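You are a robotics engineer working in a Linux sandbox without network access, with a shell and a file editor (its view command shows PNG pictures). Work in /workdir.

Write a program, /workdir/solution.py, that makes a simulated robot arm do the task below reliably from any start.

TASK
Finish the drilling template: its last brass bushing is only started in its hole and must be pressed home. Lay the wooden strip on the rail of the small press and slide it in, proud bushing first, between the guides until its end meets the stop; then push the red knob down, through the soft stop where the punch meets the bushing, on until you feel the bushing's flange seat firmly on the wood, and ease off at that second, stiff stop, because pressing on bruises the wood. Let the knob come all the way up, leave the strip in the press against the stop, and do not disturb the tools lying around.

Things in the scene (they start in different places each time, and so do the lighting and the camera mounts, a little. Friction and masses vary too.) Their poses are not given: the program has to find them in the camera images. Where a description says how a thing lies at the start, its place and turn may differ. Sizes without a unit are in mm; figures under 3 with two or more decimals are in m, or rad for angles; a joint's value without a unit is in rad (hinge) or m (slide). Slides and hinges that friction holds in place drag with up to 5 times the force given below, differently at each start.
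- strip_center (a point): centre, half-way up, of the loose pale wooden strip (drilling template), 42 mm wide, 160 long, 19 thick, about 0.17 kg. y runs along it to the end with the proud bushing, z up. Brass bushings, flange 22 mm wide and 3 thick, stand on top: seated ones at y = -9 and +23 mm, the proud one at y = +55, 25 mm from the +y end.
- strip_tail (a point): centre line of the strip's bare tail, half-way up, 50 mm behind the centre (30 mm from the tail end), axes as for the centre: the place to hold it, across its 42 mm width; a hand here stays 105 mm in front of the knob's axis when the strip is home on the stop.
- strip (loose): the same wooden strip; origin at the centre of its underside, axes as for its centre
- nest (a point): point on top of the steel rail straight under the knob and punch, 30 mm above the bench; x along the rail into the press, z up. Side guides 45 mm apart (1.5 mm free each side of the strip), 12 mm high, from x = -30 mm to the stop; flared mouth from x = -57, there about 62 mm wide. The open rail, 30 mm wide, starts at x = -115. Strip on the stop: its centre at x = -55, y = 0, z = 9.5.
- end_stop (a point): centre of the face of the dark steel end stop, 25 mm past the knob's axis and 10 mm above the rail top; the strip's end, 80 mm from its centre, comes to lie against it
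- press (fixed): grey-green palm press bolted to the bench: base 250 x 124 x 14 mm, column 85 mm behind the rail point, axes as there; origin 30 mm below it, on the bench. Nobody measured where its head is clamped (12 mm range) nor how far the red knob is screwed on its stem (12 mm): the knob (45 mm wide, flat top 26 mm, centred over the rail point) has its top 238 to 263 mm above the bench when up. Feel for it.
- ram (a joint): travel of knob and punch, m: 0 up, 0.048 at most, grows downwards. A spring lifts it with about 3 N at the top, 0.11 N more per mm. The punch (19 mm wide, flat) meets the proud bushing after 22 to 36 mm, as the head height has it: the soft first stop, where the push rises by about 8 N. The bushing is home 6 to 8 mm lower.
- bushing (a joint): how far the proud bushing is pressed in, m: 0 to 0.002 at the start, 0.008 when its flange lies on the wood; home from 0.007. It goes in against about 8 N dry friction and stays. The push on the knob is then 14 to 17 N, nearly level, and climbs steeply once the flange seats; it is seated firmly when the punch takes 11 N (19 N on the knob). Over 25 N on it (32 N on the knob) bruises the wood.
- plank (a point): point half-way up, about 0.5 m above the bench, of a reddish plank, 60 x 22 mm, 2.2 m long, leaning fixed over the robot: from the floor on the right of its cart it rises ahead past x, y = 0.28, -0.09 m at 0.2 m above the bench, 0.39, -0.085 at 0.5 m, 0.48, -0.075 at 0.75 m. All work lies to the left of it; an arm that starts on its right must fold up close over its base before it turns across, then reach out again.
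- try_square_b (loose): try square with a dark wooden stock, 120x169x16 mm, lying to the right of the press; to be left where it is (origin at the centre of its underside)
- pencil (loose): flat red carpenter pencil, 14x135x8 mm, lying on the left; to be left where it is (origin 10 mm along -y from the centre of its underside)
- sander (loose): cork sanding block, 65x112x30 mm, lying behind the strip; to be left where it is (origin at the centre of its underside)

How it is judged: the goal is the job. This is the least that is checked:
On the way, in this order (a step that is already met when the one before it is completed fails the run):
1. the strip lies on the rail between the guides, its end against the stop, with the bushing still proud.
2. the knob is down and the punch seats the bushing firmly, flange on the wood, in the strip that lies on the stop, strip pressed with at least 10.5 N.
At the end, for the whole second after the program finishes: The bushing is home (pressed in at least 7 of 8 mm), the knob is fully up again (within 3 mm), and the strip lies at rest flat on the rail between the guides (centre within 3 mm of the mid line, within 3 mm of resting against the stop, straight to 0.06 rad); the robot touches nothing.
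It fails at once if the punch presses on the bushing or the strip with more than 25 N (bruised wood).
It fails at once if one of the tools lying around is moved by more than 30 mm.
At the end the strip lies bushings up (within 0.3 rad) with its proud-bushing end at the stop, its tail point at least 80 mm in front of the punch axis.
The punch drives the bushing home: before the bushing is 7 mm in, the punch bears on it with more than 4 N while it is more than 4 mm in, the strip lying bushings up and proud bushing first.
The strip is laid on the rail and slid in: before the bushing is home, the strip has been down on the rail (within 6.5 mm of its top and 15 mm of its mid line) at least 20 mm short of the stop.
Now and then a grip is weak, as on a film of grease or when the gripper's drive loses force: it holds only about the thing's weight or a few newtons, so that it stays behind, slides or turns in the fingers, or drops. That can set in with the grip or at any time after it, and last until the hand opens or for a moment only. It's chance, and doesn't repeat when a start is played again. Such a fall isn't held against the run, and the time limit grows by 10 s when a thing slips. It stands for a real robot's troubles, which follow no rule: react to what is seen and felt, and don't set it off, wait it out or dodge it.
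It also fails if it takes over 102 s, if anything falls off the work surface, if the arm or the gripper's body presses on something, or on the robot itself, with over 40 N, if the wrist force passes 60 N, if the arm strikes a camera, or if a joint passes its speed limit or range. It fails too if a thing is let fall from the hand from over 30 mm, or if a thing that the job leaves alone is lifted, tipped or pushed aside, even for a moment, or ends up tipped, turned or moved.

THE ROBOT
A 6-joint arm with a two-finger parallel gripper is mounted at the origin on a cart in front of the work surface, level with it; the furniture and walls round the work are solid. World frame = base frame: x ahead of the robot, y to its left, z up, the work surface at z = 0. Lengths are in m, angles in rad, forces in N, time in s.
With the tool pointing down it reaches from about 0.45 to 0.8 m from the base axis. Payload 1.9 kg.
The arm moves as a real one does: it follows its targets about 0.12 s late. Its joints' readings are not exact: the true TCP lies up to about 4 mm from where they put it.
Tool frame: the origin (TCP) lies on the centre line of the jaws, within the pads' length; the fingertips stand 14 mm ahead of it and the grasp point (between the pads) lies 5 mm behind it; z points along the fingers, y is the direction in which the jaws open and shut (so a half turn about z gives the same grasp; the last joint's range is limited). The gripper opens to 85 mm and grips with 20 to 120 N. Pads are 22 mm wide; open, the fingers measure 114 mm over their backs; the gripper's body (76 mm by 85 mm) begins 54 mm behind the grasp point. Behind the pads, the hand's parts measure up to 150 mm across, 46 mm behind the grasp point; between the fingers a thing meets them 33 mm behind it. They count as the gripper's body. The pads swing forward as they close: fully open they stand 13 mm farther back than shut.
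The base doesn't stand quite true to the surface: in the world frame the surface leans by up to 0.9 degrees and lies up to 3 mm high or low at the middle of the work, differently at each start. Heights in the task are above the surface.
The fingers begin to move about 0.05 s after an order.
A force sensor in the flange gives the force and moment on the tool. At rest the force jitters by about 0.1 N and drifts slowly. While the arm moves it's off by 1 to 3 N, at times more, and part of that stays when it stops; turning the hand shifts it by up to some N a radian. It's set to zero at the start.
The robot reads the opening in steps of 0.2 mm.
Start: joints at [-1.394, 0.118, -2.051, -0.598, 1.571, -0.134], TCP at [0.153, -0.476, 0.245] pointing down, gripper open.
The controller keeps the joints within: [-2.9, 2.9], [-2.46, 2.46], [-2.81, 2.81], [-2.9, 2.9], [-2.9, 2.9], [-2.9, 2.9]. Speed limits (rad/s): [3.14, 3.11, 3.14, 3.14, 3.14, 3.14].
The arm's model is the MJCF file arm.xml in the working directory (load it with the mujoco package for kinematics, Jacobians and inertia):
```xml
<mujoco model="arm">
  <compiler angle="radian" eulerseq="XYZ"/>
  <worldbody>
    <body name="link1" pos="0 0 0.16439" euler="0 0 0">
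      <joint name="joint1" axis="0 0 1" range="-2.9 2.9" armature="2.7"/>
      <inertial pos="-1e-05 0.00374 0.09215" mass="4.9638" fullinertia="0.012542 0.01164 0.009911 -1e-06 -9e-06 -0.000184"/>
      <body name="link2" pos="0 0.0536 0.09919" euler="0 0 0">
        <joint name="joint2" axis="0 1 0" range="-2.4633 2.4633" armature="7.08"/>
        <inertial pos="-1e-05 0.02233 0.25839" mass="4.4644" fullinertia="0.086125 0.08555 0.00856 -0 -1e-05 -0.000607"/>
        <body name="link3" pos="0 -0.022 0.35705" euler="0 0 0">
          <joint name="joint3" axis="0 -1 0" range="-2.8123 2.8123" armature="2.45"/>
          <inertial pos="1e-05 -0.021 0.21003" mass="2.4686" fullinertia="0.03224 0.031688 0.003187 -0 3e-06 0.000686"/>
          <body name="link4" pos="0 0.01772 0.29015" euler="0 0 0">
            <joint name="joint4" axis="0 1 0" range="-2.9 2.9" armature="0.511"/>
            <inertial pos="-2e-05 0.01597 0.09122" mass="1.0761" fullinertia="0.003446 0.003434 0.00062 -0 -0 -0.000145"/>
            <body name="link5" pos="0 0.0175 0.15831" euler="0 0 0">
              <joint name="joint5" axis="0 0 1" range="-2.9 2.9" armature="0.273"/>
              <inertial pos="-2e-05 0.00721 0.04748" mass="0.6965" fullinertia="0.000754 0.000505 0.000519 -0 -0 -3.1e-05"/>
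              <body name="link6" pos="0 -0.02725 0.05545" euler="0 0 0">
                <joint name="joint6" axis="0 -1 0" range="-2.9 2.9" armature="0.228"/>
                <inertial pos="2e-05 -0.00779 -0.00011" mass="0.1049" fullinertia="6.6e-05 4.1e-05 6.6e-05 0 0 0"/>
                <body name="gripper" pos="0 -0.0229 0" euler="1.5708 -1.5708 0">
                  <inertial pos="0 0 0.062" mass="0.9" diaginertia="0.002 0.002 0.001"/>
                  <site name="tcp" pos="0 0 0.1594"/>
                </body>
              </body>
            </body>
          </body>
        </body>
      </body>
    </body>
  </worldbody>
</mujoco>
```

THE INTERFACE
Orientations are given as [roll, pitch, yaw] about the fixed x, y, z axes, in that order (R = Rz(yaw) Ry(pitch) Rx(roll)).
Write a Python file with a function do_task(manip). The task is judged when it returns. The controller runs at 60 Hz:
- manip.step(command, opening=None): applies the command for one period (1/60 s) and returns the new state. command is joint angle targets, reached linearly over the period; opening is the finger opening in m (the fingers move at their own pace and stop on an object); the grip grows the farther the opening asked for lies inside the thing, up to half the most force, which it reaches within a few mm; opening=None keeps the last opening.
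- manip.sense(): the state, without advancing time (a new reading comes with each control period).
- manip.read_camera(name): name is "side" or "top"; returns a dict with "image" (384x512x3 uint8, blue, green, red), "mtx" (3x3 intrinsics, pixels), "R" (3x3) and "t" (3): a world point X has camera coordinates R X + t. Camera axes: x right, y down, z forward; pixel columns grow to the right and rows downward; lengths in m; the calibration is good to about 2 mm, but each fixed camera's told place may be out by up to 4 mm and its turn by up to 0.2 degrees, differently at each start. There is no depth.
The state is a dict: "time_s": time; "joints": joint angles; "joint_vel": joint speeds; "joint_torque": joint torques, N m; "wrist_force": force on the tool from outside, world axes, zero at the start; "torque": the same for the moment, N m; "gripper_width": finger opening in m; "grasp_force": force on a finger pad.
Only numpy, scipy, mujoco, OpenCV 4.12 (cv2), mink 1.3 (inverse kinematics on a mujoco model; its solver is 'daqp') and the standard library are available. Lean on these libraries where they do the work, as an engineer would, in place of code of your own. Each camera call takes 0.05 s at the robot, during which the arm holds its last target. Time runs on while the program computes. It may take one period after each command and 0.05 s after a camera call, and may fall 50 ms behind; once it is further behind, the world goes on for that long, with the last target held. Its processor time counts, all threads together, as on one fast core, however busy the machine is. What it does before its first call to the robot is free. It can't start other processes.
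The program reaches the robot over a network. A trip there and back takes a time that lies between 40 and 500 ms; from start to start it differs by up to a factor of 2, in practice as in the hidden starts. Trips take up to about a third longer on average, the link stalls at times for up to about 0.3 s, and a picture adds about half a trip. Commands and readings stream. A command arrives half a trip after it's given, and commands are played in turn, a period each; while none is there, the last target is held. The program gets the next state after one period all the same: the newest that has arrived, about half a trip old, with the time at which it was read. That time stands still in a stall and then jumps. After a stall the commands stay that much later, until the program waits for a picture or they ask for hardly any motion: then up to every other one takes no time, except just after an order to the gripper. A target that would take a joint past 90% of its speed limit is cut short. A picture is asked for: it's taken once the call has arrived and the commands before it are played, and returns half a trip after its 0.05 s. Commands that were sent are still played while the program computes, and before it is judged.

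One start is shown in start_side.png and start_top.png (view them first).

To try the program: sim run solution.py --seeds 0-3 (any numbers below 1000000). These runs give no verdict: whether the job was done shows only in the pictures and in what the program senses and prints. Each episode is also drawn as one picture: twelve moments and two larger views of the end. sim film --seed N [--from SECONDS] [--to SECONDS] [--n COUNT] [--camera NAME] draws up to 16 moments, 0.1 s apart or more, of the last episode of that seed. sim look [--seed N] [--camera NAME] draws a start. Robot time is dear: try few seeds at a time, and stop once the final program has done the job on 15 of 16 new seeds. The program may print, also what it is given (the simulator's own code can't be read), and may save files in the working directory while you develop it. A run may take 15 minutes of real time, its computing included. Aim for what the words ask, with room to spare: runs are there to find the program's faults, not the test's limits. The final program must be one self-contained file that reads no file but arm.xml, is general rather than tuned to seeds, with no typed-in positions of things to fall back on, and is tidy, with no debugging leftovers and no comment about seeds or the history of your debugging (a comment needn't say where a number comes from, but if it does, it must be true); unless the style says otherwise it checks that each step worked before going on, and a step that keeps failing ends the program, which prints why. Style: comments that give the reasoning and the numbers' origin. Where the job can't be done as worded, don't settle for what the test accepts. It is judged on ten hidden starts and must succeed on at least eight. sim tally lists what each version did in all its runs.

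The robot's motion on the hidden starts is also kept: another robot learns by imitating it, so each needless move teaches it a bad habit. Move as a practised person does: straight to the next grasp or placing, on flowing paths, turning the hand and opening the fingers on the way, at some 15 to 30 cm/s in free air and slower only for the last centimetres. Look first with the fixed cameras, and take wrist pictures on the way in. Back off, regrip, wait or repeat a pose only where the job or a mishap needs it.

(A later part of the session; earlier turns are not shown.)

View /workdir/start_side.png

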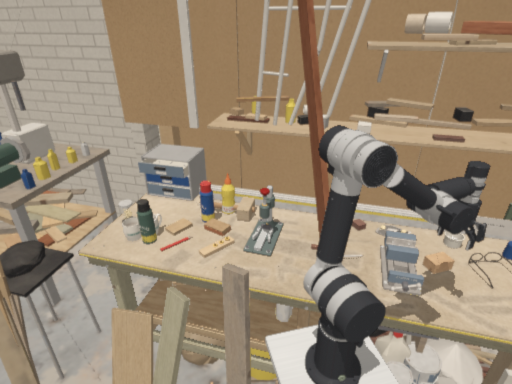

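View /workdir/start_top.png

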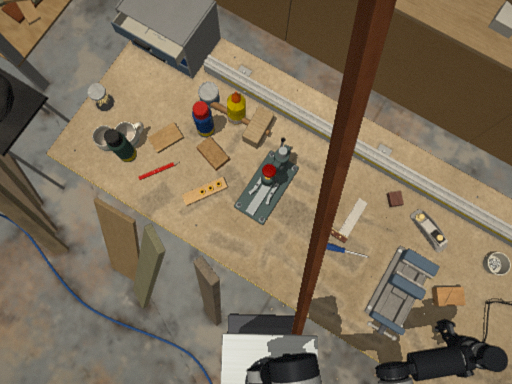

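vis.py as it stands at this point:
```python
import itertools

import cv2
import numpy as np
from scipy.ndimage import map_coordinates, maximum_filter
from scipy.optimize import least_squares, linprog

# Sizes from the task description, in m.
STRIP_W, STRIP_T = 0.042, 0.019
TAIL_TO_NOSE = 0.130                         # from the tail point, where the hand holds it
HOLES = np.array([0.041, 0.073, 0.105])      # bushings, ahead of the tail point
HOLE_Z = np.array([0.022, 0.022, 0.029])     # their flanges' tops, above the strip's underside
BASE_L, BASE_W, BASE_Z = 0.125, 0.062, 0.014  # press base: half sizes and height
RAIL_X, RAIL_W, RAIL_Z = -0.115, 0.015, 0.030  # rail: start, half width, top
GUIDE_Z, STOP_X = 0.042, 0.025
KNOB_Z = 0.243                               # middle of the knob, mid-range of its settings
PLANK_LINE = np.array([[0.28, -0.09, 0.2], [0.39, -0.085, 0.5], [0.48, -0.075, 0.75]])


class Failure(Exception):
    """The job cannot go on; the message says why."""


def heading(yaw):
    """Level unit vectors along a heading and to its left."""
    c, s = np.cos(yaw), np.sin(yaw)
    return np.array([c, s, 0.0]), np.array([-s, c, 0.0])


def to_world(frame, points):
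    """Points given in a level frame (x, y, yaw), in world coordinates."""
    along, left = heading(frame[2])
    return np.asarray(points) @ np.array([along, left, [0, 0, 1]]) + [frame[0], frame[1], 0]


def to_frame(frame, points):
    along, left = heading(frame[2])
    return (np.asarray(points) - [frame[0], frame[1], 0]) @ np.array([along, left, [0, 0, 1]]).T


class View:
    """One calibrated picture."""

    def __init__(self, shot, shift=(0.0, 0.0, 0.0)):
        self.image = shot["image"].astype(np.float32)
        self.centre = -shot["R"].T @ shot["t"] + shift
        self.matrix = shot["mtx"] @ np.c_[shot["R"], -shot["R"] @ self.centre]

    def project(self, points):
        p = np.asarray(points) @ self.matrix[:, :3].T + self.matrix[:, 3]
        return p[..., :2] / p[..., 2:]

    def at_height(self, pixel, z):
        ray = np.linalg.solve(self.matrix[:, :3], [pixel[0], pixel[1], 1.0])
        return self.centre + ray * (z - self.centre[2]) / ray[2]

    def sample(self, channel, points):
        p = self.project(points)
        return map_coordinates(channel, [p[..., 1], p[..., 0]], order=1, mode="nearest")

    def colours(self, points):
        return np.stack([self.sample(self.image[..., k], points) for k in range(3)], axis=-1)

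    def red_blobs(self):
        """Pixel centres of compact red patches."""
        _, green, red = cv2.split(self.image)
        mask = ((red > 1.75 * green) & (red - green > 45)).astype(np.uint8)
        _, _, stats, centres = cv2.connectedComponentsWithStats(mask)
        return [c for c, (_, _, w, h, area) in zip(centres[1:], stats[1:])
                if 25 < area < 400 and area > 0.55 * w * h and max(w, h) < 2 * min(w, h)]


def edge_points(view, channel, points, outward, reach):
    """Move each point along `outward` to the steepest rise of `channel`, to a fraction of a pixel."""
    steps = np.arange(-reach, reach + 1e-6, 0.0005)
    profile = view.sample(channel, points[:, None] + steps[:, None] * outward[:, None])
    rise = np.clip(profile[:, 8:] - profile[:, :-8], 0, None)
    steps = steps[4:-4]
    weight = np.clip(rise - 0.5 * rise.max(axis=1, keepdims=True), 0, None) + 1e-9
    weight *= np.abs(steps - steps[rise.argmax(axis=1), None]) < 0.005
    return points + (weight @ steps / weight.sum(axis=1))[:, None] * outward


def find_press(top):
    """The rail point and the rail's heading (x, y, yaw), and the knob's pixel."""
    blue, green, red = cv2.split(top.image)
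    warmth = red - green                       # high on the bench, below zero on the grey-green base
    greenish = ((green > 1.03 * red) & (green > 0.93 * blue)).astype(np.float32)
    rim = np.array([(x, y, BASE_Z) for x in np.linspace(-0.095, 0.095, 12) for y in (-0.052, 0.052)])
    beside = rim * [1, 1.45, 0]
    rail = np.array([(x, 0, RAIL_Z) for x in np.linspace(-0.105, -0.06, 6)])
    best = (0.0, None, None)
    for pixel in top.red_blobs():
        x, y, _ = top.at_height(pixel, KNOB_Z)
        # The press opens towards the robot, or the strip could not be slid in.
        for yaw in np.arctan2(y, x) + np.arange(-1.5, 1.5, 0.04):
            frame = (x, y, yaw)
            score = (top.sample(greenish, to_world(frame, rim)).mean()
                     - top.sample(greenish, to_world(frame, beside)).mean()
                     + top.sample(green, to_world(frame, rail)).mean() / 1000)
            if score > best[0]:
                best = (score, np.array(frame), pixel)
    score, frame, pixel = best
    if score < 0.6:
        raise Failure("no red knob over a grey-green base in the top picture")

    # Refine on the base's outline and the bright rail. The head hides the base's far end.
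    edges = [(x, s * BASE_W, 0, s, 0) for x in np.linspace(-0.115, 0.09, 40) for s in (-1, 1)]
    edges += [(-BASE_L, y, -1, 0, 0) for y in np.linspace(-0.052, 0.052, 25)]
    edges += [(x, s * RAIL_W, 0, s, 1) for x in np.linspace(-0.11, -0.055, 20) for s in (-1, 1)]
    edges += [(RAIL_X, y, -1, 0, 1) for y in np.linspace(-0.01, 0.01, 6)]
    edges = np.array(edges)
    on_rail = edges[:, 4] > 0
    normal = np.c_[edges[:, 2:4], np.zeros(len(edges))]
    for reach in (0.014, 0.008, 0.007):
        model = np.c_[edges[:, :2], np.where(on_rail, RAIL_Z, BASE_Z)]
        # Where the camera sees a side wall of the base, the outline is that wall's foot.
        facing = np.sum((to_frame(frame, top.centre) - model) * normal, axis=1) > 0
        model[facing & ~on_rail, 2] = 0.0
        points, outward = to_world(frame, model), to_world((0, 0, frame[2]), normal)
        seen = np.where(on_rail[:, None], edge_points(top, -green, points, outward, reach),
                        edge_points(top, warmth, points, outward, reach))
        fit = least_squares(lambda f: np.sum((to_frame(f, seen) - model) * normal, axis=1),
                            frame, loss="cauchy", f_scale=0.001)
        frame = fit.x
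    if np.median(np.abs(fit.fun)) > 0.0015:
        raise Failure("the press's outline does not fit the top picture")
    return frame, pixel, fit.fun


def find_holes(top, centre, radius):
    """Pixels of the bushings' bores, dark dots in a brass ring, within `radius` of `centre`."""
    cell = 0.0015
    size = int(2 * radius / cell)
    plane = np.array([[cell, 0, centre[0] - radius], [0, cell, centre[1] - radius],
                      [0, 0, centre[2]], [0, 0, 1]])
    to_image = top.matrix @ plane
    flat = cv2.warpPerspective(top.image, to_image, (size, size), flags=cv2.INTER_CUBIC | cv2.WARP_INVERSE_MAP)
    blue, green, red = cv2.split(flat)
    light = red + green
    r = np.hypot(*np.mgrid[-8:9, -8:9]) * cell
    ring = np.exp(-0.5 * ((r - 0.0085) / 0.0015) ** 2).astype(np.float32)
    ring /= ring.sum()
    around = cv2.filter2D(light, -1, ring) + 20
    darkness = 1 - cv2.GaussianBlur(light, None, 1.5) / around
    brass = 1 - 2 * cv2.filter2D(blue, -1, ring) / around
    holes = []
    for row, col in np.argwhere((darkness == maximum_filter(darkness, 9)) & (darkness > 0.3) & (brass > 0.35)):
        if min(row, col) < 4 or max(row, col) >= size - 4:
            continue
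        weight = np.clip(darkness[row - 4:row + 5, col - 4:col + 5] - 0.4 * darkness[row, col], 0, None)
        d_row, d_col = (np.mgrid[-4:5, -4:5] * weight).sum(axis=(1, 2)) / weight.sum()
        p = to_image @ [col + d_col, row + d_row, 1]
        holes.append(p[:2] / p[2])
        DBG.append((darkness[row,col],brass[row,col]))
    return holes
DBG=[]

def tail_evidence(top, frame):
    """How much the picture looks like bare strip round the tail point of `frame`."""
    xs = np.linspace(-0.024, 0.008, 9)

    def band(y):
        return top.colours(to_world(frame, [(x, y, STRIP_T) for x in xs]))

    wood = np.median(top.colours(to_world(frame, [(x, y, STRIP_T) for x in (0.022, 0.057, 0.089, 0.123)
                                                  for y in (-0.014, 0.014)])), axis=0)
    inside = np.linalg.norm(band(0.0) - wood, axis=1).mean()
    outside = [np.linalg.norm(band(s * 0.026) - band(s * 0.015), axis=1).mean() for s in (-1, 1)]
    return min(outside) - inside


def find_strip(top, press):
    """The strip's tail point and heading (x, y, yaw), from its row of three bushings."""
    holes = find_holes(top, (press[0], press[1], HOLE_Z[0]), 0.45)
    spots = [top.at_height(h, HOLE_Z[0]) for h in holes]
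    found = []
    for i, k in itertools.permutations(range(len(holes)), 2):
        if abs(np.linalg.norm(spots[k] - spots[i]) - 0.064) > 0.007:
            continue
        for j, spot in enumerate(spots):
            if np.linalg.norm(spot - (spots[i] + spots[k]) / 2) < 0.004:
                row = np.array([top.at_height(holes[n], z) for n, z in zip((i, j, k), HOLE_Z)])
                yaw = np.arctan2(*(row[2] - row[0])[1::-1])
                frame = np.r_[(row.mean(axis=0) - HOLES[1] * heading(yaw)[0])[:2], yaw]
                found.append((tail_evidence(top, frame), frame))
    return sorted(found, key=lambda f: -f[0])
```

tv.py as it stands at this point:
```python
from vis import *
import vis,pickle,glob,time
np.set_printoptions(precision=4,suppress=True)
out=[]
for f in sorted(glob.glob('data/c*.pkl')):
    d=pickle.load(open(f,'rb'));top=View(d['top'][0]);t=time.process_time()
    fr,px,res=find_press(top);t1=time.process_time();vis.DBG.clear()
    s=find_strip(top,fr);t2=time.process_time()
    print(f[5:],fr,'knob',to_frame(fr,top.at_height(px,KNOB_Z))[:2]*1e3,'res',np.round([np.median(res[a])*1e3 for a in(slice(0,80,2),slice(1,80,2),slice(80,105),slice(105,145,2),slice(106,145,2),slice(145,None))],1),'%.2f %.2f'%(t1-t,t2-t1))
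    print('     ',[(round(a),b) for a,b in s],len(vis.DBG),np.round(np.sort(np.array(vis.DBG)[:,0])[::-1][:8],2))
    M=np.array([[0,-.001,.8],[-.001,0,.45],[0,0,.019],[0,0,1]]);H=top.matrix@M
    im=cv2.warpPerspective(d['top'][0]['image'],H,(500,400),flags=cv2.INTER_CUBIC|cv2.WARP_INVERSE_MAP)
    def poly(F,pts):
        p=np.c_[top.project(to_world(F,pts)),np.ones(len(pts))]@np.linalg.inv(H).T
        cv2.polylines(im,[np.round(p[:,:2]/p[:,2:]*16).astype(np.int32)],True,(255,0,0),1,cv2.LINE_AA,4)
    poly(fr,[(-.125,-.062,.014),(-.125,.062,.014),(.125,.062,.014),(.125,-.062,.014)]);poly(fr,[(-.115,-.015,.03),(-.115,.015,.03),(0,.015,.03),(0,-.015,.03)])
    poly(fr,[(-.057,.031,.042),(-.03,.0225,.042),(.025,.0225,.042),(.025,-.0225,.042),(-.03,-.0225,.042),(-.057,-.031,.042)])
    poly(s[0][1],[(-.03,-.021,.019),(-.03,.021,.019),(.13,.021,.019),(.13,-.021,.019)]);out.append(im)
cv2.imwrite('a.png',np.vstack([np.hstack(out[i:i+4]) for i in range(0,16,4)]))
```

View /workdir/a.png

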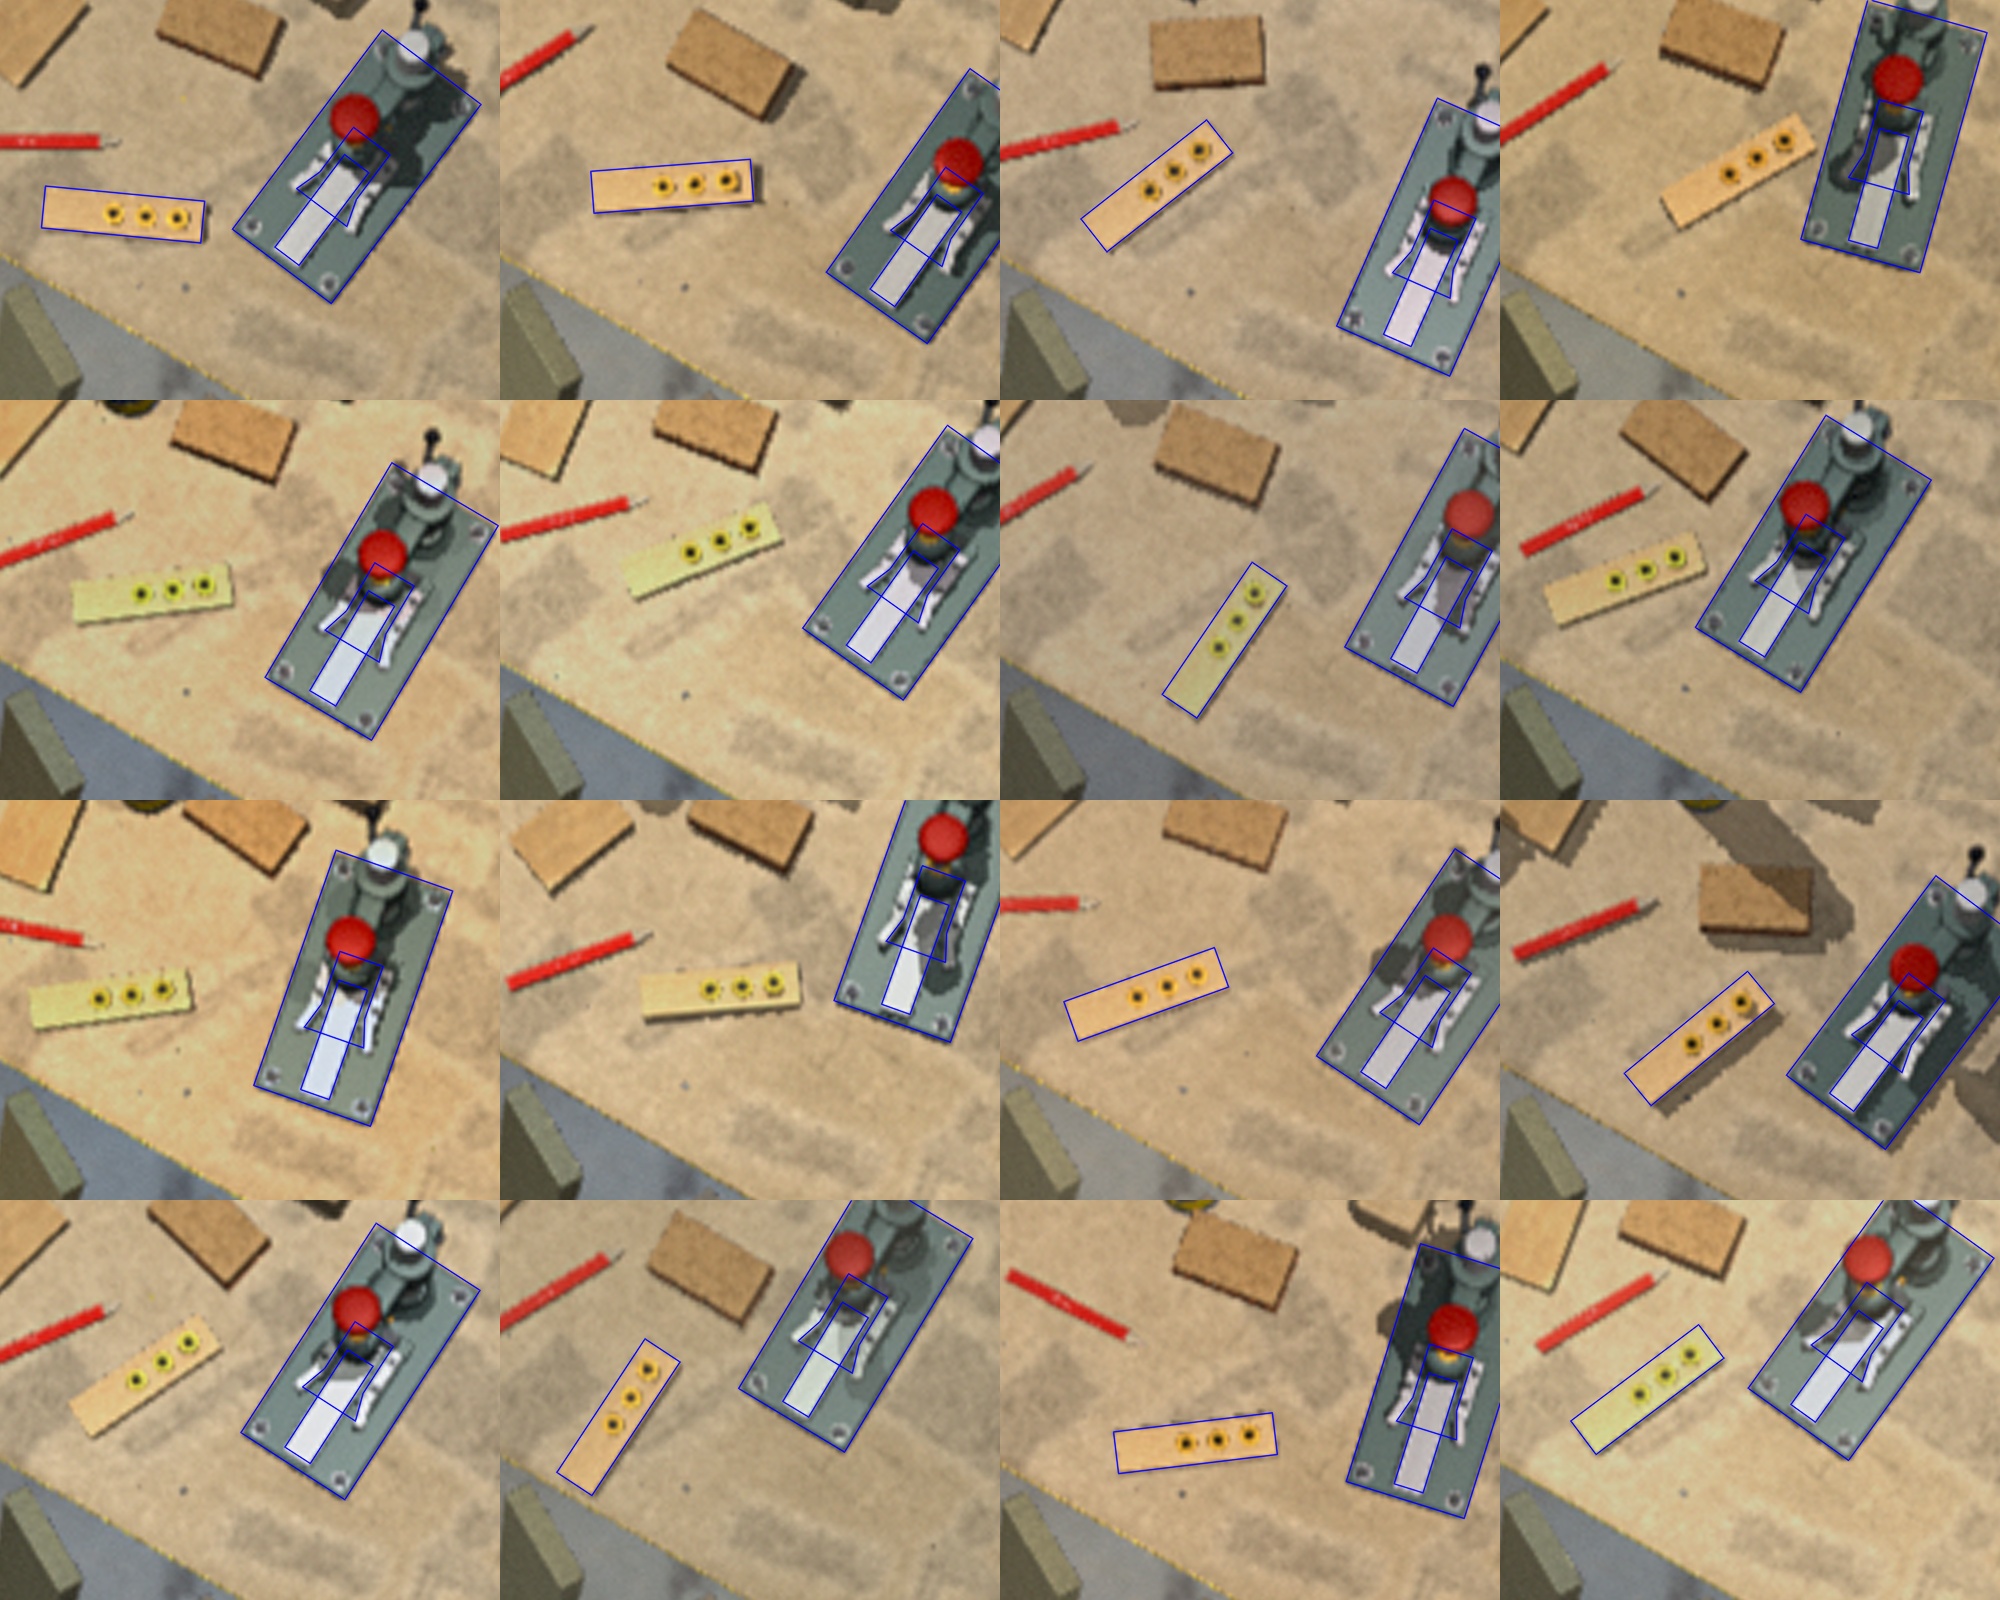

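```bash
cd /workdir; python3 - <<'E'
s=open('vis.py').read()
a=s.index("    light = red + green\n    r = np.hypot");b=s.index("    holes = []\n")
s=s[:a]+'''    light = cv2.GaussianBlur(red + green, None, 1.0) + 20
    # The flange, about 8 mm from the bore, must be brighter on every side, which rules out edges.
    ring = [np.roll(light, step, (0, 1)) for step in
            ((5, 0), (4, 4), (0, 5), (-4, 4), (-5, 0), (-4, -4), (0, -5), (4, -4))]
    darkness = 1 - light / np.mean(ring, axis=0)
    dot = 1 - light / np.min(ring, axis=0)
    brass = 1 - 2 * cv2.blur(blue, (11, 11)) / cv2.blur(light, (11, 11))
'''+s[b:]
s=s.replace("(darkness > 0.3) & (brass > 0.35)","(dot > 0.15) & (brass > 0.3)").replace("DBG.append((darkness[row,col]","DBG.append((dot[row,col]")
s=s.replace("    edges += [(RAIL_X, y, -1, 0, 1) for y in np.linspace(-0.01, 0.01, 6)]\n","")
open('vis.py','w').write(s)
s=open('tv.py').read()
s=s.replace(",slice(145,None)","").replace("[(round(a),b) for a,b in s]","[(round(a)) for a,b in s][:5],s[0][1]").replace("np.round(np.sort(np.array(vis.DBG)[:,0])[::-1][:8],2)","np.round(sorted(vis.DBG)[::-1][:5],2).T.tolist()")
open('tv.py','w').write(s)
E
python3 tv.py
```

```text
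c0_877.pkl [ 0.6347  0.0937 -0.6448] knob [-2.5737 -1.9735] res [-0.7 -1.2 -0.  -0.1 -0.2] 0.03 0.04
      [57, -32] [ 0.5906  0.3772 -1.665 ] 13 [[0.6600000262260437, 0.6399999856948853, 0.6000000238418579, 0.5899999737739563, 0.33000001311302185], [0.3400000035762787, 0.6800000071525574, 0.6800000071525574, 0.6800000071525574, 0.3499999940395355]]
c1_878.pkl [ 0.5953  0.0016 -0.6143] knob [-3.1231 -1.8406] res [-0.8 -0.7  0.   0.1  0.3] 0.03 0.03
      [28, -55] [ 0.6104  0.3282 -1.4953] 16 [[0.6399999856948853, 0.6399999856948853, 0.6100000143051147, 0.4099999964237213, 0.3199999928474426], [0.699999988079071, 0.699999988079071, 0.7099999785423279, 0.33000001311302185, 0.5199999809265137]]
c2_881.pkl [ 0.5643  0.0067 -0.4163] knob [-6.2891 -1.3602] res [-0.9 -0.9 -0.1 -1.1 -0.9] 0.03 0.03
      [52, -24] [ 0.5837  0.3331 -0.9052] 17 [[0.6299999952316284, 0.6200000047683716, 0.6000000238418579, 0.4000000059604645, 0.33000001311302185], [0.6600000262260437, 0.6600000262260437, 0.6600000262260437, 0.3700000047683716, 0.3400000035762787]]
c3_876.pkl [ 0.6656  0.0564 -0.2726] knob [1.9607 1.7096] res [-1.1 -0.9  0.  -0.3 -0.7] 0.03 0.04
      [29, 6, -40, -49] [ 0.6055  0.2561 -1.0424] 35 [[0.6600000262260437, 0.6399999856948853, 0.6000000238418579, 0.5, 0.3199999928474426], [0.7300000190734863, 0.7400000095367432, 0.7300000190734863, 0.38999998569488525, 0.4300000071525574]]
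cc_1018.pkl [ 0.6     0.0688 -0.5331] knob [-0.7672 -2.6561] res [-1.  -1.8 -0.  -0.7 -1.2] 0.03 0.04
      [25, -27, -115, -126] [ 0.601   0.3494 -1.4461] 42 [[0.6299999952316284, 0.6200000047683716, 0.6000000238418579, 0.5699999928474426, 0.4099999964237213], [0.6700000166893005, 0.6800000071525574, 0.6800000071525574, 0.36000001430511475, 0.46000000834465027]]
cc_1019.pkl [ 0.6389  0.0249 -0.6196] knob [-0.7543  2.3159] res [-0.6 -2.1 -0.  -0.8 -0.6] 0.03 0.06
      [14, -4, -4, -7, -22] [ 0.6324  0.2979 -1.1954] 47 [[0.6899999976158142, 0.6700000166893005, 0.6600000262260437, 0.6600000262260437, 0.3799999952316284], [0.33000001311302185, 0.6800000071525574, 0.6899999976158142, 0.6899999976158142, 0.4300000071525574]]
cc_1020.pkl [ 0.6341 -0.0086 -0.5005] knob [1.8692 1.5911] res [-0.8 -1.  -0.  -0.8 -0.5] 0.03 0.03
      [9, -28] [ 0.5191  0.2543 -0.5999] 15 [[0.47999998927116394, 0.4699999988079071, 0.4699999988079071, 0.28999999165534973, 0.23000000417232513], [0.5699999928474426, 0.550000011920929, 0.5699999928474426, 0.38999998569488525, 0.3700000047683716]]
cc_1023.pkl [ 0.6479  0.1373 -0.5513] knob [-4.2884 -5.234 ] res [-0.8 -1.8  0.  -0.4 -0.8] 0.03 0.05
      [54, -11, -13, -26, -36] [ 0.6048  0.3729 -1.2134] 45 [[0.6299999952316284, 0.6200000047683716, 0.6100000143051147, 0.49000000953674316, 0.3199999928474426], [0.6600000262260437, 0.6600000262260437, 0.6499999761581421, 0.33000001311302185, 0.36000001430511475]]
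cc_1050.pkl [ 0.6133  0.0973 -0.3363] knob [-2.4294  0.5775] res [-0.7 -0.9 -0.  -0.7 -0.8] 0.02 0.04
      [35, -9, -47, -48] [ 0.5957  0.3912 -1.441 ] 34 [[0.6000000238418579, 0.5899999737739563, 0.5699999928474426, 0.3400000035762787, 0.3199999928474426], [0.699999988079071, 0.7099999785423279, 0.699999988079071, 0.4399999976158142, 0.4300000071525574]]
cc_1053.pkl [ 0.6977  0.0162 -0.343 ] knob [1.3744 2.3703] res [-0.8 -0.9 -0.  -0.9 -0.3] 0.02 0.04
      [19, -12, -13, -45, -65] [ 0.6067  0.2808 -1.476 ] 42 [[0.7400000095367432, 0.5699999928474426, 0.5400000214576721, 0.5299999713897705, 0.41999998688697815], [0.36000001430511475, 0.6499999761581421, 0.6399999856948853, 0.6399999856948853, 0.38999998569488525]]
cc_1056.pkl [ 0.6147  0.013  -0.5894] knob [1.4504 0.0014] res [-0.7 -1.  -0.  -0.4 -1. ] 0.03 0.03
      [43, -21] [ 0.589   0.3513 -1.2246] 16 [[0.6100000143051147, 0.6000000238418579, 0.550000011920929, 0.4099999964237213, 0.25999999046325684], [0.6700000166893005, 0.6700000166893005, 0.6700000166893005, 0.33000001311302185, 0.41999998688697815]]
cc_1059.pkl [ 0.589   0.0397 -0.6427] knob [-6.0756  0.7508] res [-1.7 -0.9 -0.   0.2  0.3] 0.03 0.03
      [36, -43] [ 0.5302  0.2899 -0.8838] 8 [[0.7099999785423279, 0.699999988079071, 0.699999988079071, 0.6399999856948853, 0.23000000417232513], [0.3499999940395355, 0.7200000286102295, 0.7200000286102295, 0.7200000286102295, 0.3199999928474426]]
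cc_1082.pkl [ 0.6402  0.09   -0.5734] knob [-6.2132 -1.3601] res [-0.8 -2.  -0.  -0.4 -0.8] 0.03 0.03
      [59, -16] [ 0.5967  0.3478 -0.9706] 23 [[0.5899999737739563, 0.5799999833106995, 0.5400000214576721, 0.47999998927116394, 0.27000001072883606], [0.6299999952316284, 0.6299999952316284, 0.6200000047683716, 0.3100000023841858, 0.38999998569488525]]
cc_1085.pkl [ 0.6882  0.0948 -0.5409] knob [-1.056   0.1879] res [-0.9 -1.7 -0.  -0.3 -0.6] 0.02 0.03
      [27, -32] [ 0.5415  0.3596 -0.5837] 10 [[0.5899999737739563, 0.5799999833106995, 0.5400000214576721, 0.23000000417232513, 0.23000000417232513], [0.6499999761581421, 0.6299999952316284, 0.6499999761581421, 0.3499999940395355, 0.3700000047683716]]
cc_1088.pkl [ 0.6206  0.0079 -0.3028] knob [-3.9713  1.1263] res [-0.8 -0.7 -0.1 -0.3 -0.4] 0.03 0.03
      [30, -38] [ 0.5514  0.3047 -1.4527] 23 [[0.6899999976158142, 0.6800000071525574, 0.6399999856948853, 0.5699999928474426, 0.3199999928474426], [0.7200000286102295, 0.7300000190734863, 0.7300000190734863, 0.3199999928474426, 0.44999998807907104]]
cc_1091.pkl [ 0.6786  0.0794 -0.623 ] knob [ 0.8438 -2.0049] res [-0.9 -1.9 -0.  -0.5 -1.1] 0.03 0.04
      [29, 0, -7, -8, -28] [ 0.5808  0.3431 -0.9256] 22 [[0.5400000214576721, 0.5199999809265137, 0.49000000953674316, 0.25999999046325684, 0.23999999463558197], [0.6000000238418579, 0.6000000238418579, 0.5899999737739563, 0.4000000059604645, 0.4300000071525574]]
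```

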